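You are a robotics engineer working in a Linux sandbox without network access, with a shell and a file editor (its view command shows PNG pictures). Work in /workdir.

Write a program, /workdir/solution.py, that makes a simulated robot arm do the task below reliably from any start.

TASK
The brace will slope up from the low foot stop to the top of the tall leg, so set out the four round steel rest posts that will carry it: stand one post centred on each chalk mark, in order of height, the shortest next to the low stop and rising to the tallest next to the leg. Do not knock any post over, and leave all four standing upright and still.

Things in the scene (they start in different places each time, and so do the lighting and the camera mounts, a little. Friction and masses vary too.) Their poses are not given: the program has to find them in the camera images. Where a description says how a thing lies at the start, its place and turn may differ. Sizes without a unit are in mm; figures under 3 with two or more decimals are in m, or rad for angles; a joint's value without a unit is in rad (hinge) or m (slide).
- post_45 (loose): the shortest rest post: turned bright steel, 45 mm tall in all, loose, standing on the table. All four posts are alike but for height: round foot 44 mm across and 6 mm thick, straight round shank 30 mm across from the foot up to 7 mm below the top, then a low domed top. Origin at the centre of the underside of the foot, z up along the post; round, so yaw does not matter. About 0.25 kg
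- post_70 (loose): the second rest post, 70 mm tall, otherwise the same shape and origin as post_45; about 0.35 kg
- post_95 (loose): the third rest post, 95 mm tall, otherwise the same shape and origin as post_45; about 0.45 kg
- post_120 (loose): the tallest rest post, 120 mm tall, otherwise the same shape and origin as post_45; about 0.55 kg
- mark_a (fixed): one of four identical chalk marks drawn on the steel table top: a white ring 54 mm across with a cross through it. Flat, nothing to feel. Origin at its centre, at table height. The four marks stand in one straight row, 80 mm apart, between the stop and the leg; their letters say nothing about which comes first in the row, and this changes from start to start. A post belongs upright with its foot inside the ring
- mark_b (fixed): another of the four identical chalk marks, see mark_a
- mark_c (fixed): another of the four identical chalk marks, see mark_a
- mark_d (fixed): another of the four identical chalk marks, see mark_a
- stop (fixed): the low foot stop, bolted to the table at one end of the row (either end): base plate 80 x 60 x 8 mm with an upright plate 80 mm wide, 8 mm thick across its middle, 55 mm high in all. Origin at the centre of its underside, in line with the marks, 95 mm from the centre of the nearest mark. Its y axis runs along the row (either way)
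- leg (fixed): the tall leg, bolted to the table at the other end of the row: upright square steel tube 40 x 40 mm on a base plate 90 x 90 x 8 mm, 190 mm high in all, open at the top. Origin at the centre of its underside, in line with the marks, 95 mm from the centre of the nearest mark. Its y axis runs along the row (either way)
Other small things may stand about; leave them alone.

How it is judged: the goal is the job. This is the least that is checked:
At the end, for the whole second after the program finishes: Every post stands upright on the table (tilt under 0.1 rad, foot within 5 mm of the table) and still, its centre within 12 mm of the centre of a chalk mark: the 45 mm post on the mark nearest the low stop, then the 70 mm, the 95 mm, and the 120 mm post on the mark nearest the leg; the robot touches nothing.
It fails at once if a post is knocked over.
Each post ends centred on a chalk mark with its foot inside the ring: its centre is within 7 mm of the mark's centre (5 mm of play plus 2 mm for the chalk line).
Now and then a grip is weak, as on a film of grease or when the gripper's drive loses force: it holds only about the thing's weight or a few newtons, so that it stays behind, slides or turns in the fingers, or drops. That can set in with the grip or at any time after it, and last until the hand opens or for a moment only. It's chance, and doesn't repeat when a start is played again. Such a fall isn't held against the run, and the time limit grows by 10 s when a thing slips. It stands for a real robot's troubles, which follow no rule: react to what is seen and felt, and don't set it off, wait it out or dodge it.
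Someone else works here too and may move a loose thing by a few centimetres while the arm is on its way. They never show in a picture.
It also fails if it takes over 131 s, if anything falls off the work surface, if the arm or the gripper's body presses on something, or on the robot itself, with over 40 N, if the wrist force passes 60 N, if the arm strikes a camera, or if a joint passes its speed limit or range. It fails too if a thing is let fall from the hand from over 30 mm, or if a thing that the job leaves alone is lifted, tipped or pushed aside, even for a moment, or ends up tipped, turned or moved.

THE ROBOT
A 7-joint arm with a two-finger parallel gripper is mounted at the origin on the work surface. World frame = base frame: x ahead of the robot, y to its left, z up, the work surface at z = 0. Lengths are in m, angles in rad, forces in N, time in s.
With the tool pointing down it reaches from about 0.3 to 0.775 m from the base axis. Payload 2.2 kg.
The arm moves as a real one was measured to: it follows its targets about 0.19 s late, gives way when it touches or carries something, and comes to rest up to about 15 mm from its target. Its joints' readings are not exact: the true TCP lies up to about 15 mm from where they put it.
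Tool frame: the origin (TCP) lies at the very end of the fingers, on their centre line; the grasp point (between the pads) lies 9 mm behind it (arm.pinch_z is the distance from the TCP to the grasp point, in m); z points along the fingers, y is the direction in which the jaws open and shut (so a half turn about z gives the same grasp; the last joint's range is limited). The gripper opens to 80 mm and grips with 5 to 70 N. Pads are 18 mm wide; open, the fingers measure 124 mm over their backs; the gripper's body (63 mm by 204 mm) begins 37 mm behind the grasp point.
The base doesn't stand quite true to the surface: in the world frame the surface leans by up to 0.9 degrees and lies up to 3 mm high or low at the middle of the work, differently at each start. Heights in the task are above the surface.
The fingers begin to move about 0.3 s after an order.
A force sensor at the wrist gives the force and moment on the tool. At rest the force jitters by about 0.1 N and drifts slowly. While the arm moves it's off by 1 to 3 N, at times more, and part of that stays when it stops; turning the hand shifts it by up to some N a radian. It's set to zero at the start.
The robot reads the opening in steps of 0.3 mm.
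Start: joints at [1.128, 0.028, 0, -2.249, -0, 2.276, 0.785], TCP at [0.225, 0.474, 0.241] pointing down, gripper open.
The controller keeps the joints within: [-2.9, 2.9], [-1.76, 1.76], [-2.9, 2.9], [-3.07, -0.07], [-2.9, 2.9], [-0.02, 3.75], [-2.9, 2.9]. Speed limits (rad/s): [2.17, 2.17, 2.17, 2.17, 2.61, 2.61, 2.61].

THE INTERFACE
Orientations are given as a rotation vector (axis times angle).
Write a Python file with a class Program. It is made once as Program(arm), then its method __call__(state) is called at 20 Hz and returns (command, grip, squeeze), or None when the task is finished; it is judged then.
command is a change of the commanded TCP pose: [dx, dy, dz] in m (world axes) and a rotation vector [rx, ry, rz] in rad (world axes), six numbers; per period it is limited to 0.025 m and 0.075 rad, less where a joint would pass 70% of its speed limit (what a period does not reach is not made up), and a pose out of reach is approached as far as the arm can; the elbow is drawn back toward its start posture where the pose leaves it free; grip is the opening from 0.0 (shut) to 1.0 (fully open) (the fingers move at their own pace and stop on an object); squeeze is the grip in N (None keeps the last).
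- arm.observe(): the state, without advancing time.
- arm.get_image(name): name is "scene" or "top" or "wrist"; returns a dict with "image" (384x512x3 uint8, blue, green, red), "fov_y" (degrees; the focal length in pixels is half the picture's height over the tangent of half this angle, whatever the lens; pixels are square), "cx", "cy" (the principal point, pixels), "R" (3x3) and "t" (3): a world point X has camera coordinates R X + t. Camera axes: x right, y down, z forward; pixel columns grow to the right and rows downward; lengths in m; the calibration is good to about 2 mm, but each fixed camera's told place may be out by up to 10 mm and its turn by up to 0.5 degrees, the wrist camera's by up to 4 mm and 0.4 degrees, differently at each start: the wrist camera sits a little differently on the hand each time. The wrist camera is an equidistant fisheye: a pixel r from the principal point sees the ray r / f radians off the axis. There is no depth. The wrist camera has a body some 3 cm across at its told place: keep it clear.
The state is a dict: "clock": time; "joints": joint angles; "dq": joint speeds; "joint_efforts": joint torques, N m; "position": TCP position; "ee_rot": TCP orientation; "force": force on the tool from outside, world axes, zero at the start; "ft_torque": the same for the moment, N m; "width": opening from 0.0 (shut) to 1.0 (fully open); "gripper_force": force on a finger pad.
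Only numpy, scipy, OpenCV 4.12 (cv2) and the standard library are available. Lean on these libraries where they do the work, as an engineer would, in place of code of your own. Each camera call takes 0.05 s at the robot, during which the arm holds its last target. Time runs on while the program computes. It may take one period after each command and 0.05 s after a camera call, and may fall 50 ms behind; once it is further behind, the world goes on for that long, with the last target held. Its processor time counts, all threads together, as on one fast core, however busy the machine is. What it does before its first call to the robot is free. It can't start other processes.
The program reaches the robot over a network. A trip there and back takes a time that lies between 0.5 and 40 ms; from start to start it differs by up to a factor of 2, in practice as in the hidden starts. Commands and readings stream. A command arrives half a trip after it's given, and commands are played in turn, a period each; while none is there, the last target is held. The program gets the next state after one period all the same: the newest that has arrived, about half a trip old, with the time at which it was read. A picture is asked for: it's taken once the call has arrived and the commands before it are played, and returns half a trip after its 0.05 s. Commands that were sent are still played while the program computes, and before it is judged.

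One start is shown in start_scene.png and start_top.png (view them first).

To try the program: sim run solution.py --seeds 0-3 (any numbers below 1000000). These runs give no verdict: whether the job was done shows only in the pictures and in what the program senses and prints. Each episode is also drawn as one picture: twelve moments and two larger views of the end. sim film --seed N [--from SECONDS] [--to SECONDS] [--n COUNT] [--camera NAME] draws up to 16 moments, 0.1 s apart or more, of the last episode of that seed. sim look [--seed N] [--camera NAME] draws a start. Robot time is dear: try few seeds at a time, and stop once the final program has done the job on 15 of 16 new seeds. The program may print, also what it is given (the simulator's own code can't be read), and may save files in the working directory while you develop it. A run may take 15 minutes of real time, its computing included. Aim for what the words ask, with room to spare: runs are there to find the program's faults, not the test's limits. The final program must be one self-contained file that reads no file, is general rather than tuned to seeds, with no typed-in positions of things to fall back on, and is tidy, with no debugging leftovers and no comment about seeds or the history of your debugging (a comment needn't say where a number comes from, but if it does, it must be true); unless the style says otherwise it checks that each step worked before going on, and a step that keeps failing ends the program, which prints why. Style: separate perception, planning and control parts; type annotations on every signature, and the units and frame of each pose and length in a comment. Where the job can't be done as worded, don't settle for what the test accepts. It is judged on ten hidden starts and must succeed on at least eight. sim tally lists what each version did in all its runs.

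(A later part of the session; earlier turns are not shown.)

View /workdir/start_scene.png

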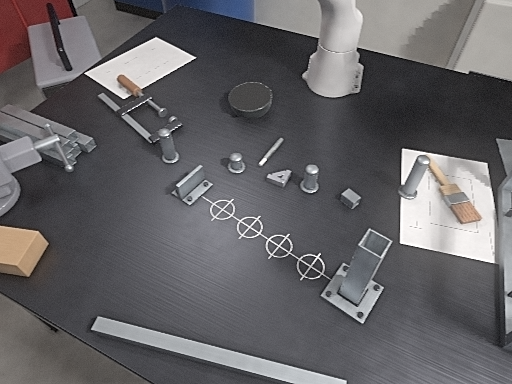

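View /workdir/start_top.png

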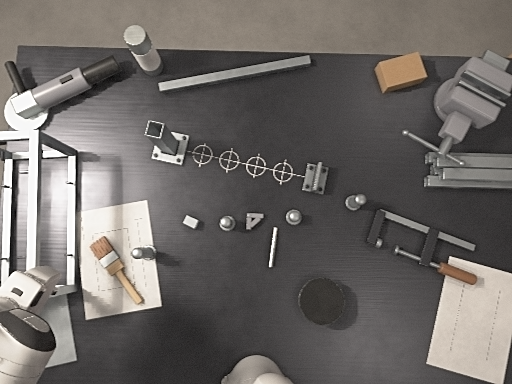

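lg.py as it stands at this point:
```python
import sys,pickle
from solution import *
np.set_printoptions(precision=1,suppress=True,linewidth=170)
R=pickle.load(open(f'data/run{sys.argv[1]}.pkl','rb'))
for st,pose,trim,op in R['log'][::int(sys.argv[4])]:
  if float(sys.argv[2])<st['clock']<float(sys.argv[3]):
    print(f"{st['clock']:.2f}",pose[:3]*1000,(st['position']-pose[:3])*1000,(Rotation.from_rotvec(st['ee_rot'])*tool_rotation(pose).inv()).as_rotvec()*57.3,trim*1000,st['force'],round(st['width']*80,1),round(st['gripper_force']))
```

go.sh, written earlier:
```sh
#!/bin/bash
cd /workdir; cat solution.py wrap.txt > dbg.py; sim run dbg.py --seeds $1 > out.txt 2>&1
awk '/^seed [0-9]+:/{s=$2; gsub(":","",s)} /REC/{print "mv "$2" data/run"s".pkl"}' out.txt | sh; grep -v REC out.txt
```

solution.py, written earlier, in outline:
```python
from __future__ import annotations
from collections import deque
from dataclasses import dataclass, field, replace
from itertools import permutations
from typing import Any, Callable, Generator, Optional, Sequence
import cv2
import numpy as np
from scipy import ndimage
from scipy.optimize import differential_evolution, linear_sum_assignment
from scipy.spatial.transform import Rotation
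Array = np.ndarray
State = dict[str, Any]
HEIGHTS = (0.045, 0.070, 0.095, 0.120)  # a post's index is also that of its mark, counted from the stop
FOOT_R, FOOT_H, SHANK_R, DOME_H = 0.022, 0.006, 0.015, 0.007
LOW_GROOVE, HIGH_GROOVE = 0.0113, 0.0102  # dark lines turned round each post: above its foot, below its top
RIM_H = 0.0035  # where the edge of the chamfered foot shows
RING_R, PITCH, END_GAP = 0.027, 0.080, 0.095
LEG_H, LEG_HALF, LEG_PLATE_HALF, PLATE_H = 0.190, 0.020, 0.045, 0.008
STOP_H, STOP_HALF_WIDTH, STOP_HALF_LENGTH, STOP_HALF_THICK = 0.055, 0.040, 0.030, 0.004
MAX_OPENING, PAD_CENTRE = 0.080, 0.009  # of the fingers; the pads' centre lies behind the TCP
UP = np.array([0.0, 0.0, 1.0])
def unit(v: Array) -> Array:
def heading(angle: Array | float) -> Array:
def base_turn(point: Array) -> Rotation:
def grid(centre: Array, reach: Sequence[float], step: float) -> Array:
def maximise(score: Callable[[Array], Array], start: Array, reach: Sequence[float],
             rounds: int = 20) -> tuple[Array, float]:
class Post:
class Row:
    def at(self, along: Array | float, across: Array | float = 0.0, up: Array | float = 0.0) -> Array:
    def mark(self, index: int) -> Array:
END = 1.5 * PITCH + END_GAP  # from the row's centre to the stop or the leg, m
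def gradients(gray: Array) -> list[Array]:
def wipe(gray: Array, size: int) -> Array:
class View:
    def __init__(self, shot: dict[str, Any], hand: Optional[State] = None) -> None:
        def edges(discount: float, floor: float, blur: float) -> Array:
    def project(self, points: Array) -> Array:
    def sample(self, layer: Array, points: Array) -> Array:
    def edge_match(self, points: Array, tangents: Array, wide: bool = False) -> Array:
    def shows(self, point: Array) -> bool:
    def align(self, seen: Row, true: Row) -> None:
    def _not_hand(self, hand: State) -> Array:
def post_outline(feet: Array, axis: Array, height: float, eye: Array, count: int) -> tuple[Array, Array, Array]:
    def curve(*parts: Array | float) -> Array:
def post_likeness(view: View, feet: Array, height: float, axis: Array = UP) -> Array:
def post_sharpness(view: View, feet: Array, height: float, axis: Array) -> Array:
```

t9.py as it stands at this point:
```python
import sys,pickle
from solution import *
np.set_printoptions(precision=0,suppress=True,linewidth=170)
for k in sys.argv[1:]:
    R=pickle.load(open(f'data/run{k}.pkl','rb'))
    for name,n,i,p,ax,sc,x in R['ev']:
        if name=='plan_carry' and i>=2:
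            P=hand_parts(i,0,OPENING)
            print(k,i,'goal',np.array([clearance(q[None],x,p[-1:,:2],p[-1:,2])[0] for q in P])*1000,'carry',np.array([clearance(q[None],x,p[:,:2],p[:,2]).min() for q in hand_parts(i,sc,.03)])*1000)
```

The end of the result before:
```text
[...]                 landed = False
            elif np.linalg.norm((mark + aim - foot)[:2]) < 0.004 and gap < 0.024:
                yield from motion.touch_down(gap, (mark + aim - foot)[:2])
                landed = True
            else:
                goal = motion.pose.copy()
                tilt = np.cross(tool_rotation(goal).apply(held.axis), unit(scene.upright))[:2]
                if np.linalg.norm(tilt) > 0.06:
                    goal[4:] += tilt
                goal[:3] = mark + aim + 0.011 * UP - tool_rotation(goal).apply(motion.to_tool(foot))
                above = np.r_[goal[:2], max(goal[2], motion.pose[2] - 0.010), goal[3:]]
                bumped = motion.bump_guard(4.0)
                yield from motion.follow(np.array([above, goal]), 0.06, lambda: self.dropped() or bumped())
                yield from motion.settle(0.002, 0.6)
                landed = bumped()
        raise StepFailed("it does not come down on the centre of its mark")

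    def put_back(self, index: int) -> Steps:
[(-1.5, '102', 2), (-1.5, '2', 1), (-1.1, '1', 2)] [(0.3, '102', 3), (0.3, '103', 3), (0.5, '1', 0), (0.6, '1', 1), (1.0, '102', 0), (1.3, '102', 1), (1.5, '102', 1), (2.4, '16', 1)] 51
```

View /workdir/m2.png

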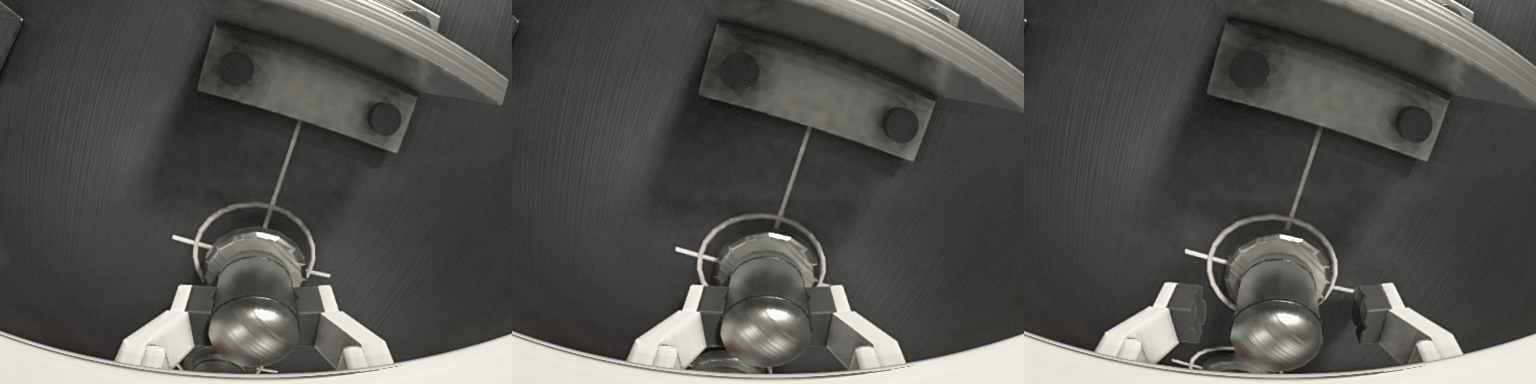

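```bash
cd /workdir && md5sum solution.py && ./go.sh 102-102 && ./go.sh 104-106 && python3 sm.py 102 104 105 106
```

```text
44800ead627b609fb093ff9b328c549c  solution.py
seed 102: ran (95.97 s, 12.49 s of it while the program computed)
  peaks (forces smoothed over 0.04 s; joint_speed as a share of its limit): {'wrist_N': 6.47, 'joint_speed': 0.55}; upsets: ['post_45 was moved 26 mm at 33.6 s']
  printed:
      18.0 s  the grip is weak; taking a new one
      24.2 s  the grip is weak; taking a new one
      38.8 s  the 120 mm post is set
      56.0 s  the 95 mm post is set
      73.5 s  the 70 mm post is set
      90.4 s  the 45 mm post is set
      93.6 s  distances from the marks, mm: 2.3, 2.3, 3.2, 2.0
      93.6 s  all four posts stand on their marks
seed 102 drawn, picture: /workdir/pics/film_46_102.png
1 run
seed 104: ran (85.63 s, 11.03 s of it while the program computed)
  peaks (forces smoothed over 0.04 s; joint_speed as a share of its limit): {'wrist_N': 6.85, 'joint_speed': 0.61}
  printed:
      27.2 s  the 120 mm post is set
      47.1 s  the 95 mm post is set
      63.4 s  the 70 mm post is set
      79.9 s  the 45 mm post is set
      83.2 s  distances from the marks, mm: 3.1, 5.7, 2.1, 1.9
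      83.2 s  all four posts stand on their marks
seed 105: ran (83.65 s, 11.76 s of it while the program computed)
  peaks (forces smoothed over 0.04 s; joint_speed as a share of its limit): {'wrist_N': 7.28, 'joint_speed': 0.61}; upsets: ['post_45 was moved 29 mm at 34.0 s']
  printed:
      29.8 s  the 120 mm post is set
      45.3 s  the 95 mm post is set
      61.8 s  the 70 mm post is set
      78.2 s  the 45 mm post is set
      81.3 s  distances from the marks, mm: 3.8, 0.9, 2.1, 6.5
      81.3 s  all four posts stand on their marks
seed 106: ran (81.83 s, 11.1 s of it while the program computed)
  peaks (forces smoothed over 0.04 s; joint_speed as a share of its limit): {'wrist_N': 6.66, 'joint_speed': 0.41}
  printed:
      26.1 s  the 120 mm post is set
      40.8 s  the 95 mm post is set
      60.0 s  the 70 mm post is set
      76.4 s  the 45 mm post is set
      79.5 s  distances from the marks, mm: 2.6, 1.8, 0.7, 1.6
      79.5 s  all four posts stand on their marks
seed 104 drawn, picture: /workdir/pics/film_49_104.png
seed 105 drawn, picture: /workdir/pics/film_49_105.png
seed 106 drawn, picture: /workdir/pics/film_49_106.png
3 run
seed 102
{'refind_row': [31, 42], 'find_posts': [37, 48, 49], 'fit_standing': [17, 19, 19], 'fit_held': [16, 17, 17], 'fit_mark': [26, 29, 30]}
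 released miss {3: 0.9, 2: 2.4, 1: 1.4, 0: 2.2} looks while held [4, 4, 4, 4]
  carry 3 0.037 room 30 pick room 72 yaw [85.6 86.6]
  carry 2 0.037 room 28 pick room 24 yaw [121.8 116.5]
  carry 1 0.048 room 39 pick room 79 yaw [107.9 106.9]
  carry 0 0.037 room 29 pick room 32 yaw [140.5 114.1]
seed 104
{'refind_row': [29, 50], 'find_posts': [44, 46, 49], 'fit_standing': [17, 18, 19], 'fit_held': [16, 17, 17], 'fit_mark': [27, 30, 30]}
 released miss {3: 0.5, 2: 0.8, 1: 1.7, 0: 0.2} looks while held [4, 4, 4, 4]
  carry 3 0.037 room 28 pick room 112 yaw [88.7 89.8]
  carry 2 0.037 room 29 pick room 53 yaw [91.4 90.4]
  carry 1 0.037 room 30 pick room 101 yaw [91.  91.6]
  carry 0 0.037 room 30 pick room 69 yaw [116.5 104. ]
seed 105
{'refind_row': [23, 45], 'find_posts': [36, 45, 47], 'fit_standing': [16, 17, 18], 'fit_held': [20, 20, 21], 'fit_mark': [17, 19, 19]}
 released miss {3: 2.8, 2: 1.7, 1: 1.1, 0: 3.0} looks while held [4, 4, 4, 6]
  carry 3 0.048 room 18 pick room 101 yaw [-53.1 -68.6]
  carry 2 0.037 room 41 pick room 89 yaw [-93.  -92.5]
  carry 1 0.037 room 21 pick room 27 yaw [-83.1 -82.3]
  carry 0 0.037 room 30 pick room 73 yaw [-78.9 -77.9]
seed 106
{'refind_row': [29, 48], 'find_posts': [40, 46, 54], 'fit_standing': [16, 19, 19], 'fit_held': [15, 16, 16], 'fit_mark': [18, 20, 21]}
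 released miss {3: 1.0, 2: 0.6, 1: 2.1, 0: 0.3} looks while held [4, 4, 4, 4]
  carry 3 0.037 room 26 pick room 82 yaw [-48.2 -48.8]
  carry 2 0.037 room 47 pick room 41 yaw [-53.4 -53.5]
  carry 1 0.037 room 43 pick room 119 yaw [-88.6 -89. ]
  carry 0 0.037 room 44 pick room 74 yaw [-89.5 -78.7]
```

```bash
cd /workdir && python3 lg.py 102 15.5 25 3; cat > fin.py <<'EOF'
import sys,pickle
from solution import *
rows=[]
for k in sys.argv[1:]:
    R=pickle.load(open(f'data/run{k}.pkl','rb')); ev=R['ev']; last={}
    for a,b in zip(ev,ev[1:]):
        if a[0]=='fit_mark' and b[0]=='fit_standing' and a[1]==b[1]: last[a[2]]=a
    T=[]
    for i in range(4):
        if i not in last: T.append(np.zeros((200,200,3),np.uint8)); continue
        a=last[i]; _,sh,s=R['shots'][a[1]]; c=View(sh,s).project(a[3][None])[0]
        T.append(cv2.resize(cv2.getRectSubPix(sh['image'],(150,150),tuple(map(float,c))),(200,200)))
    e=[e for e in ev if e[0]=='refind_row'][-1]; _,sh,s=R['shots'][e[1]]; v=View(sh,s); row=Row(e[3],e[4])
    a,b=np.meshgrid(np.linspace(-.25,.25,700),np.linspace(.0714,-.0714,200))
    T.append(cv2.putText(v.sample(sh['image'],row.at(a,b)),k,(5,20),0,.7,(0,255,255),2)); rows.append(np.hstack(T))
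cv2.imwrite('m2.png',np.vstack(rows))
EOF
python3 fin.py 102 104 105 106
```

View /workdir/m2.png

```text
16.09 [465.8 330.6  91. ] [-0.6 -0.1 -1. ] [-0.   0.1 -0.1] [-0.5  1.5  0.1 -1.7 -3.4 -3.4] [0.2 0.  0.2] 60.1 0
16.24 [465.8 330.6  91. ] [-0.5 -0.2 -1. ] [-0.1  0.1 -0.1] [-0.5  1.5  0.1 -1.7 -3.4 -3.4] [-0.   0.1  0.2] 60.1 0
16.39 [465.8 330.6  91. ] [-0.4 -0.3 -1. ] [-0.1  0.1 -0. ] [-0.5  1.5  0.1 -1.7 -3.4 -3.4] [-0.   0.1  0.4] 50.8 0
16.54 [465.8 330.6  91. ] [-0.4 -0.4 -1.1] [-0.2  0.  -0. ] [-0.5  1.5  0.1 -1.7 -3.4 -3.4] [-0.   0.2  0.3] 36.2 0
16.69 [465.8 330.6  91. ] [-0.3 -0.4 -1. ] [-0.2 -0.  -0. ] [-0.5  1.5  0.1 -1.7 -3.4 -3.4] [ 0.1  0.  -0.3] 28.9 60
16.84 [465.8 330.6  92. ] [-0.3 -0.4 -2.1] [-0.3 -0.   0. ] [-0.4  1.6  0.4 -0.5 -3.2 -3.5] [ 0.1  0.3 -0.1] 28.9 45
16.99 [465.8 330.6 100.3] [ -0.3  -0.4 -10.3] [-0.3 -0.1  0. ] [-0.3  1.7  0.7  0.9 -2.9 -3.6] [ 0.1  0.3 -0.6] 29.2 41
17.14 [465.8 330.6 111.4] [ -0.2  -0.4 -21.1] [-0.3 -0.1  0. ] [-0.3  1.8  1.5  2.2 -2.6 -3.7] [ 0.1  0.1 -3.9] 29.2 41
17.29 [465.8 330.6 122.3] [  0.1  -0.3 -28.3] [-0.2 -0.1 -0. ] [-0.3  1.9  4.1  3.2 -2.  -3.7] [-0.5  0.1 -4.3] 29.2 41
17.44 [465.8 330.6 127.8] [  0.5  -0.4 -22.9] [-0.3 -0.1 -0.2] [-0.4  1.9  6.   4.1 -1.8 -3.2] [-0.3  0.  -4.3] 29.2 41
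17.59 [465.8 330.6 128. ] [ 1.1 -0.3 -9.1] [-0.2 -0.2 -0.2] [-0.6  2.   7.3  4.8 -1.3 -2.6] [-0.7  0.1 -3.1] 28.2 41
17.74 [465.8 330.6 128. ] [2.4 0.5 1.7] [ 0.1 -0.5 -0.2] [-1.1  1.9  7.2  4.6  0.4 -1.8] [-0.1  0.   0.4] 5.5 0
17.89 [465.8 330.6 128. ] [3. 1. 7.] [ 0.3 -0.7 -0.1] [-2.   1.6  5.   3.1  3.9 -1.1] [0.1 0.1 0.3] 0.5 0
18.04 [465.8 330.6 128. ] [2.5 0.8 6.7] [ 0.3 -0.6 -0.1] [-2.5  1.5  3.7  2.2  5.8 -0.7] [-0.2 -0.1  0.1] 0.5 0
18.19 [465.8 330.6 128. ] [1.6 0.2 5.2] [ 0.2 -0.4 -0. ] [-2.5  1.5  3.7  2.2  5.8 -0.7] [-0.3 -0.1 -0.1] 0.5 0
18.34 [465.8 330.6 128. ] [ 1.2 -0.1  4. ] [ 0.1 -0.3 -0. ] [-2.5  1.5  3.7  2.2  5.8 -0.7] [-0.1  0.1  0.1] 0.5 0
18.49 [465.8 330.6 128. ] [ 1.1 -0.1  3.8] [ 0.1 -0.3 -0. ] [-2.5  1.5  3.7  2.2  5.8 -0.7] [0.1 0.  0.4] 9.6 0
18.64 [465.8 330.6 128. ] [ 1.  -0.1  3.8] [ 0.2 -0.2 -0. ] [-2.5  1.5  3.7  2.2  5.8 -0.7] [-0.3  0.1  0.4] 24.4 0
18.79 [465.8 330.6 128. ] [ 1.  -0.   3.8] [ 0.2 -0.2 -0. ] [-2.5  1.5  3.7  2.2  5.8 -0.7] [0.  0.4 0.2] 39.2 0
18.94 [465.8 330.6 128. ] [ 1.  -0.   3.8] [ 0.2 -0.2 -0. ] [-2.5  1.5  3.7  2.2  5.8 -0.7] [-0.   0.   0.1] 54.1 0
19.09 [465.8 330.6 128. ] [1.  0.1 3.8] [ 0.2 -0.2 -0. ] [-2.5  1.5  3.7  2.2  5.8 -0.7] [-0.1  0.2  0.3] 59.8 0
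19.24 [465.6 330.7 128.6] [ 1.1 -0.   3.2] [ 0.2 -0.2 -0. ] [-2.7  1.4  2.7  1.1  6.8 -0.6] [-0.2 -0.   0.4] 60.1 0
19.39 [464.5 331.2 132.2] [ 2.2 -0.5 -0.5] [ 0.1 -0.2  0. ] [-3.   1.4  1.7  0.3  7.9 -0.6] [-0.  -0.   0.3] 60.1 0
19.54 [463.7 331.6 134.9] [ 2.4  0.  -3.2] [-0.  -0.3  0.1] [-3.2  1.2  1.   0.   9.2 -1.3] [0.2 0.3 0.4] 60.1 0
19.69 [463.6 331.6 135. ] [ 1.3  0.8 -3.1] [-0.  -0.1  0.1] [-3.4  0.9  1.5 -0.  10.  -2.1] [-0.2  0.3 -0.2] 60.1 0
19.84 [463.6 331.6 135. ] [ 1.   0.8 -1.8] [ 0. -0. -0.] [-3.7  0.7  2.1 -0.1  9.9 -1.9] [ 0.2 -0.   0.1] 60.1 0
20.43 [463.7 331.6 134.2] [1.  0.9 1.1] [ 0.1 -0.1 -0. ] [-4.   0.4  2.1 -0.4 10.1 -1.7] [ 0.1 -0.1  0. ] 60.1 0
20.57 [464.3 331.5 127.7] [0.3 0.9 7.4] [ 0.1 -0.1 -0. ] [-4.4  0.1  1.7 -0.7 10.5 -1.5] [0.1 0.1 0.2] 60.1 0
20.73 [465.1 331.3 119. ] [-1.8 -0.3 14.6] [-0.1  0.1 -0.1] [-4.3  0.2  1.6 -0.3 10.  -1.2] [0.2 0.3 0.1] 60.1 0
20.88 [465.9 331.2 110.3] [-3.8 -1.6 18.5] [-0.2  0.3 -0.1] [-3.6  0.7  0.6  1.1  8.4 -0.8] [0.2 0.2 0.3] 60.1 0
21.02 [466.7 331.  101.5] [-4.1 -1.7 18.5] [-0.2  0.3 -0.1] [-3.1  1.1 -0.3  2.   7.3 -0.4] [-0.1  0.  -0.1] 60.1 0
21.18 [467.4 330.9  93.6] [-4.4 -1.9 15.6] [-0.2  0.3 -0.1] [-2.4  1.5 -0.7  2.6  6.2  0.1] [-0.   0.2  0.3] 60.1 0
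21.32 [467.7 330.9  91.3] [-4.1 -2.2  7.8] [-0.1  0.3 -0.1] [-1.7  2.  -0.8  3.2  5.1  0.3] [-0.2 -0.1 -0.4] 60.1 0
21.48 [467.7 330.9  91.3] [-3.  -1.9  0.6] [-0.2  0.3 -0.1] [-1.   2.5 -0.8  3.8  3.8  0.7] [-0.3  0.  -0.4] 60.1 0
21.62 [467.7 330.9  91.3] [-1.8 -1.  -1.6] [-0.2  0.3 -0.1] [-0.4  2.8 -0.3  4.6  2.4  1. ] [ 0.2 -0.   0.1] 60.1 0
22.18 [467.7 330.9  91.3] [ 0.2  0.5 -0.1] [ 0.   0.1 -0.1] [-0.4  2.8 -0.3  4.6  2.4  1. ] [ 0.1  0.1 -0.1] 60.1 0
22.32 [467.7 330.9  91.3] [ 0.2  0.5 -0.1] [ 0.   0.1 -0.1] [-0.4  2.8 -0.3  4.6  2.4  1. ] [ 0.   0.1 -0.1] 60.1 0
22.48 [467.7 330.9  91.3] [ 0.2  0.5 -0.1] [ 0.   0.1 -0.1] [-0.4  2.8 -0.3  4.6  2.4  1. ] [ 0.2  0.1 -0.1] 55.3 0
22.62 [467.7 330.9  91.3] [ 0.2  0.5 -0.1] [ 0.   0.1 -0.1] [-0.4  2.8 -0.3  4.6  2.4  1. ] [ 0.   0.1 -0. ] 41.0 0
22.77 [467.7 330.9  91.3] [ 0.2  0.5 -0.1] [-0.   0.1 -0.1] [-0.4  2.8 -0.3  4.6  2.4  1. ] [-0.2 -0.  -0.3] 28.9 60
22.93 [467.7 330.9  91.5] [ 0.2  0.5 -0.3] [-0.   0.1 -0.1] [-0.5  2.7 -0.3  4.6  2.2  1.2] [-0.1  0.  -0.5] 28.9 60
23.07 [467.7 330.9  97.1] [ 0.2  0.6 -5.9] [-0.   0.1 -0.1] [-0.5  2.6 -0.3  4.7  1.9  1.5] [-0.5 -0.  -0. ] 28.9 48
23.23 [467.7 330.9 108. ] [  0.2   0.6 -16.7] [-0.   0.  -0.1] [-0.6  2.4 -0.   4.7  1.7  1.8] [-0.2  0.1 -2.5] 28.9 48
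23.38 [467.7 330.9 119.1] [  0.3   0.6 -27. ] [-0.  0.  0.] [-0.7  2.2  2.1  4.7  1.5  1.7] [ 0.1  0.4 -4.8] 28.9 48
23.52 [467.7 330.9 127.3] [  0.3   0.4 -28.3] [-0.1  0.1  0.1] [-0.7  2.2  4.9  5.1  1.1  1.2] [ 0.2 -0.1 -4.7] 28.9 48
23.68 [467.7 330.9 128.3] [  0.5   0.2 -16. ] [-0.2  0.1  0.1] [-0.8  2.1  6.7  5.6  0.7  1. ] [-0.4  0.4 -4.7] 28.7 48
23.82 [467.7 330.9 128.3] [ 1.3  0.7 -4. ] [-0.  -0.1 -0. ] [-1.1  2.   7.8  5.8  0.8  1. ] [-1.5  0.2  0.4] 19.1 1
23.98 [467.7 330.9 128.3] [2.7 1.6 4.9] [ 0.3 -0.5 -0. ] [-1.7  1.6  6.7  4.6  3.   1.1] [-0.  -0.1  0.2] 1.0 0
24.12 [467.7 330.9 128.3] [3.  1.7 7.3] [ 0.3 -0.6 -0. ] [-2.6  1.1  4.4  2.9  6.   1.3] [ 0.4  0.2 -0.5] 0.5 0
24.27 [467.7 330.9 128.3] [1.5 0.7 5.9] [ 0.2 -0.4 -0. ] [-2.6  1.1  4.4  2.9  6.   1.3] [-0.2  0.1  0.1] 0.5 0
24.43 [467.7 330.9 128.3] [ 0.3 -0.2  4.6] [ 0.1 -0.3 -0. ] [-2.6  1.1  4.4  2.9  6.   1.3] [-0.1  0.3 -0.1] 0.5 0
24.57 [467.7 330.9 128.3] [ 0.1 -0.3  4.4] [ 0.1 -0.2 -0. ] [-2.6  1.1  4.4  2.9  6.   1.3] [0.1 0.  0.4] 5.3 0
24.73 [467.7 330.9 128.3] [ 0.1 -0.3  4.4] [ 0.1 -0.2 -0. ] [-2.6  1.1  4.4  2.9  6.   1.3] [-0.   0.1  0.2] 19.4 0
24.88 [467.7 330.9 128.3] [ 0.1 -0.3  4.4] [ 0.1 -0.2 -0. ] [-2.6  1.1  4.4  2.9  6.   1.3] [-0.1 -0.1  0.1] 34.2 0
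```

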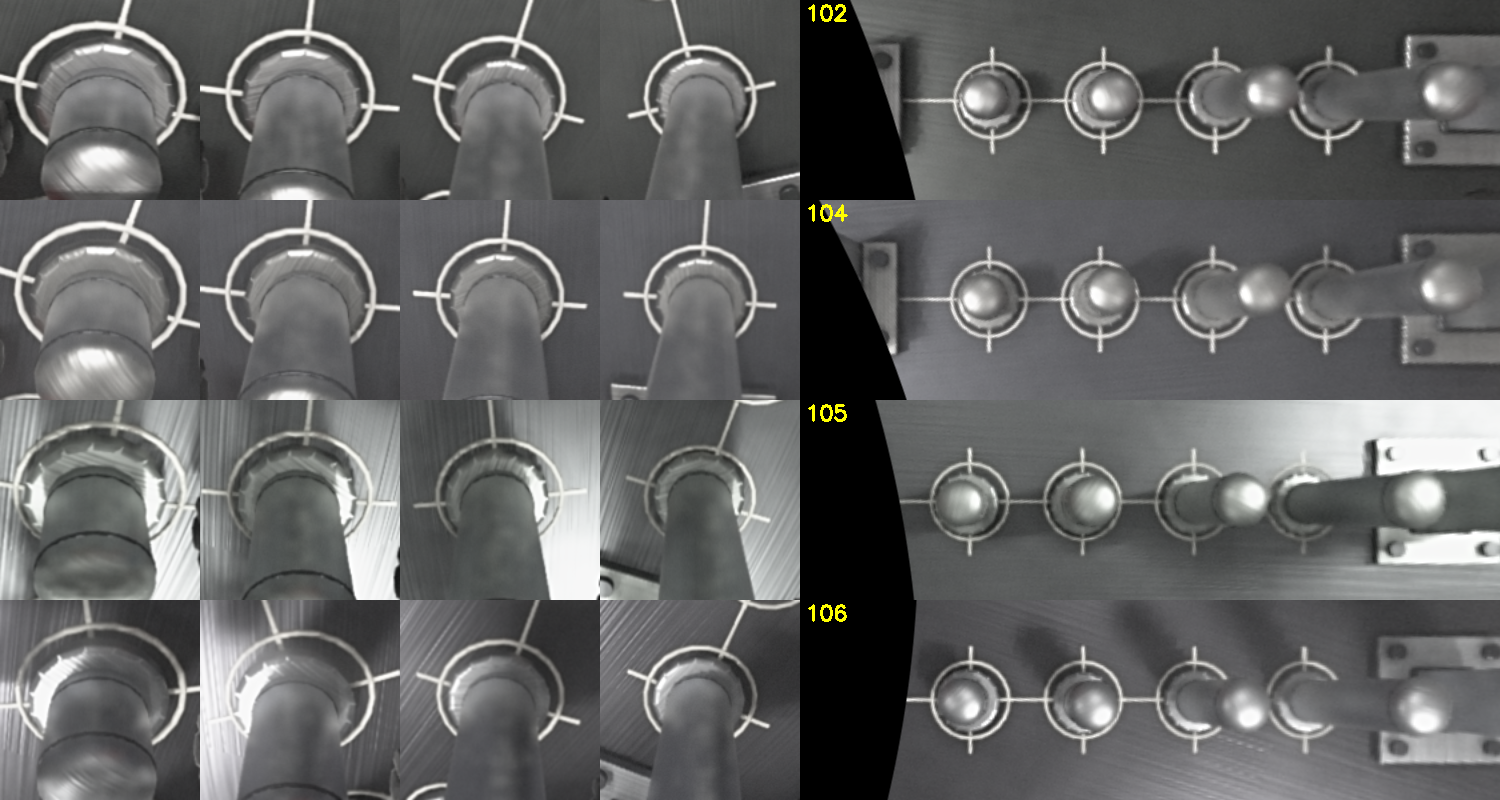

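```bash
cd /workdir && cat > gf.py <<'EOF'
import sys,pickle,numpy as np
from itertools import groupby
tot=0
for k in sys.argv[1:]:
    R=pickle.load(open(f'data/run{k}.pkl','rb'))
    for op,g in groupby(R['log'],key=lambda l:l[3]):
        if op: continue
        g=list(g); f=np.array([l[0]['gripper_force'] for l in g]); w=np.array([l[0]['width']*80 for l in g]); t=np.array([l[0]['clock'] for l in g]); tot+=1
        if not (f>55).any(): print(k,'never firm',round(t[0]),f.max()); continue
        j=np.argmax(f>55)+1
        if f[j:].min()<59.5:
            m=j+np.argmax(f[j:]<59.5)
            print(k,f"grip {t[j]:.1f} sag at {t[m]:.1f} end {t[-1]:.1f}",'F',f[m::4][:14].round().astype(int),'fz',np.array([l[0]['force'][2] for l in g[m::4][:10]]).round(1),'wmin',w.min().round())
print(tot,'grips')
EOF
python3 gf.py 0 1 2 3 12 13 14 15 16 100 101 102 103 104 105 106; python3 lg.py 16 50 66 6 | cut -c1-60,110-
```

```text
0 grip 53.2 sag at 53.3 end 54.6 F [19 10 10 10 10  0  0] fz [-0.3 -0.3 -1.5 -1.1 -0.7  0.5  0.3] wmin 1.0
0 grip 109.1 sag at 109.2 end 110.4 F [16 13 13 13  0  0  0] fz [ 0.4 -0.9 -1.3 -1.1 -0.2  0.6  0. ] wmin 1.0
13 grip 49.2 sag at 49.3 end 50.6 F [45 11 11 11  0  0  0] fz [ 0.2 -0.4 -1.6 -1.  -0.2  0.9 -0. ] wmin 1.0
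15 grip 15.9 sag at 18.5 end 19.2 F [5 5 0 0] fz [-4.9 -4.2  0.3 -0.7] wmin 29.0
16 grip 51.4 sag at 51.8 end 59.2 F [32 60 60 60 60 60 60 60 60 60 60 60 60 60] fz [-2.  -3.6 -3.6 -3.1 -3.  -3.  -3.1 -3.5 -3.4 -3.1] wmin 29.0
16 grip 70.3 sag at 73.4 end 79.0 F [17 60 60 60 60 60 60 60 60 60 60 60 60 60] fz [-2.2 -1.9 -2.1 -1.8 -2.5 -2.2 -2.  -2.2 -1.8 -2.4] wmin 29.0
102 grip 16.7 sag at 16.8 end 18.0 F [45 41 41 41  0  0] fz [-0.1 -1.5 -4.5 -4.3 -0.1  0.5] wmin 1.0
102 grip 22.8 sag at 23.0 end 24.1 F [50 48 48 48 48  0] fz [-0.3 -0.6 -4.8 -4.7 -4.3  0.2] wmin 1.0
75 grips
50.01 [465.4  -1.4  47.7] [ 0.5 -0.3 -1.2] [-0.1  0.1  0.2] 60.1 0
50.31 [466.   -1.   48.8] [-0.1 -0.3 -2.4] [-0.1 -0.   0.1] 60.1 0
50.61 [466.   -1.   48.8] [ 0.4  0.2 -1.5] [ 0.  -0.1  0.1] 60.1 0
50.91 [466.   -1.   48.8] [ 0.9  0.2 -0.7] [ 0.  -0.2  0.1] 60.1 0
51.21 [466.   -1.   48.8] [ 0.9  0.2 -0.6] [ 0.  -0.2  0.1] 41.0 0
51.51 [466.  -1.  49.] [ 0.9  0.1 -0.8] [ 0.  -0.2  0.1] [ 19 60
51.81 [466.   -1.   65.7] [  0.8   0.1 -17.3] [ 0.  -0.2  0.4] 29.2 24
52.11 [466.  -1.  88.] [  0.8   0.3 -26.9] [0.1 0.4 0.1] [ 09 60
52.41 [466.   -1.   93.8] [ 3.7  0.6 -7. ] [0.1 0.2 0. ] [-09 60
52.71 [466.   -1.   93.8] [0.7 0.7 0.4] [0.2 0.  0. ] [-1.6 0
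53.23 [478.3   5.2  95.2] [-14.2  -5.5  -2.4] [0.2 0.3 0.2] 28.9 60
53.53 [517.3  15.3  95.2] [-38.1  -9.9   3.9] [ 0.3 -0.2  0.4] 28.9 60
53.83 [557.5   9.7  95.2] [-39.1   5.7   7.2] [ 0.3 -0.3  0.4] 28.9 60
54.13 [597.   -0.1  95.2] [-38.2  10.9   4.7] [ 0.1 -0.2  1.3] 28.9 60
54.43 [636.3   8.3  95.2] [-37.7  -9.1   4. ] [ 0.  -0.1  0.6] 28.9 60
54.73 [665.7  30.4  95.2] [-28.6 -22.3   3.5] [-0.  -0.1  0.8] 28.9 60
55.03 [668.5  33.   95.2] [-4.1 -0.7  1. ] [-0.  -0.1  0.2] 28.9 60
55.59 [668.4  32.8  94.4] [ 1.3 -0.5 -1.1] [-0.1 -0.1 -0.2] 28.9 60
55.89 [666.5  29.8  79.9] [ 2.9  2.2 13.1] [-0.1 -0.1 -0.2] 28.9 60
56.19 [666.5  29.8  64.7] [-0.6 -0.4 14.3] [-0.1  0.3 -0.3] 28.9 60
56.49 [666.5  29.8  63.9] [-2.1 -0.8 -2.3] [-0.1  0.4 -0.2] -3.9] 28.9 60
56.79 [666.5  29.9  63.8] [-0.1 -0.4 -1.5] [-0.1  0.1 -0.1] -3.3] 28.9 60
57.34 [665.5  33.3  63.4] [ 1.6 -3.2 -0.5] [-0.  0. -0.] [   ] 28.9 60
57.64 [665.5  33.3  63.4] [ 2.  -0.8 -0.3] [ 0.1 -0.1  0.1] -3.3] 28.9 60
58.18 [665.2  33.1  60.1] [2.2 0.1 3. ] [ 0.1 -0.1  0.2] [   ] 28.9 60
58.48 [665.2  33.1  53.5] [-0.3 -0.   6.8] [0.1 0.  0.2] [  3] 28.9 60
58.78 [665.2  33.1  46.9] [-1.8 -0.1  8. ] [0.1 0.1 0.1] [  3] 28.9 60
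59.08 [665.2  33.1  44.7] [-1.6  0.   7.1] [ 0.1 -0.   0. ] -0.4] 28.9 60
59.65 [665.2  33.1  51.8] [-1.6  0.  -0. ] [ 0.1 -0.   0. ] -0.7] 28.9 60
59.95 [665.2  33.1  51.8] [-0.8  0.1  0.4] [ 0.1 -0.2  0. ] -0.1] 38.0 0
60.25 [665.2  33.1  51.8] [-0.1  0.1  1.1] [ 0.1 -0.3  0. ] -0.3] 59.6 0
60.98 [665.2  33.1  64. ] [  0.1   0.1 -11. ] [ 0.1 -0.3  0.3] 60.1 0
61.27 [665.2  33.1 135. ] [  3.2   0.3 -68.5] [ 0.1 -0.5  0.8] 60.1 0
61.58 [665.2  33.1 211.9] [  4.9   0.9 -67.4] [ 0.1 -0.2  0.5] 60.1 0
61.88 [665.2  33.1 232.1] [ 2.1  1.3 -7.9] [ 0.2 -0.5  0. ] 60.1 0
62.17 [649.5  15.4 232.1] [16.7 18.9  4.4] [ 0.2 -0.5  0.3] 60.1 0
62.48 [581.7 -61.  232.1] [67.6 69.1 -7.3] [-0.1  0.4  0.8] 60.1 0
62.77 [ 504.5 -147.9  232.1] [80.7 62.8 -7. ] [-0.5  0.8  0.60.1 0
63.08 [ 427.4 -234.8  232.1] [72.6 60.5 -3.8] [0.  0.8 0.5] 60.1 0
63.38 [ 355.1 -316.3  232.1] [61.2 58.2 -3.2] [0.  0.6 0.6] 60.1 0
63.67 [ 331.1 -343.3  232.1] [12.8 14.  -1.5] [ 0.1  0.2 -0.1] 60.1 0
63.98 [ 331.  -343.4  232.1] [-3.2 -0.6 -0.8] [ 0.1  0.1 -0. ] 60.1 0
64.28 [ 331.  -343.4  232.1] [ 1.9  4.2 -0.3] [-0.1  0.2  0. ] 60.1 0
64.76 [ 334.6 -342.4  232.1] [-5.7 -0.8  0.1] [-0.2  0.2  1.60.1 0
65.06 [ 346.2 -339.2  232.1] [-10.4   0.2   0.5] [-0.2  0.1 -0.2] 60.1 0
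65.36 [ 347.  -338.9  232.1] [-0.1  2.6  0.3] [-0.2  0.1  0.1] 60.1 0
65.66 [ 347.  -338.9  232.1] [-1.1 -0.9 -0.5] [-0.1  0.  -0..1  0. ] 60.1 0
65.96 [ 347.  -338.9  228.9] [-0.1 -0.2  3.1] [-0.1 -0.  -0.3] 60.1 0
```

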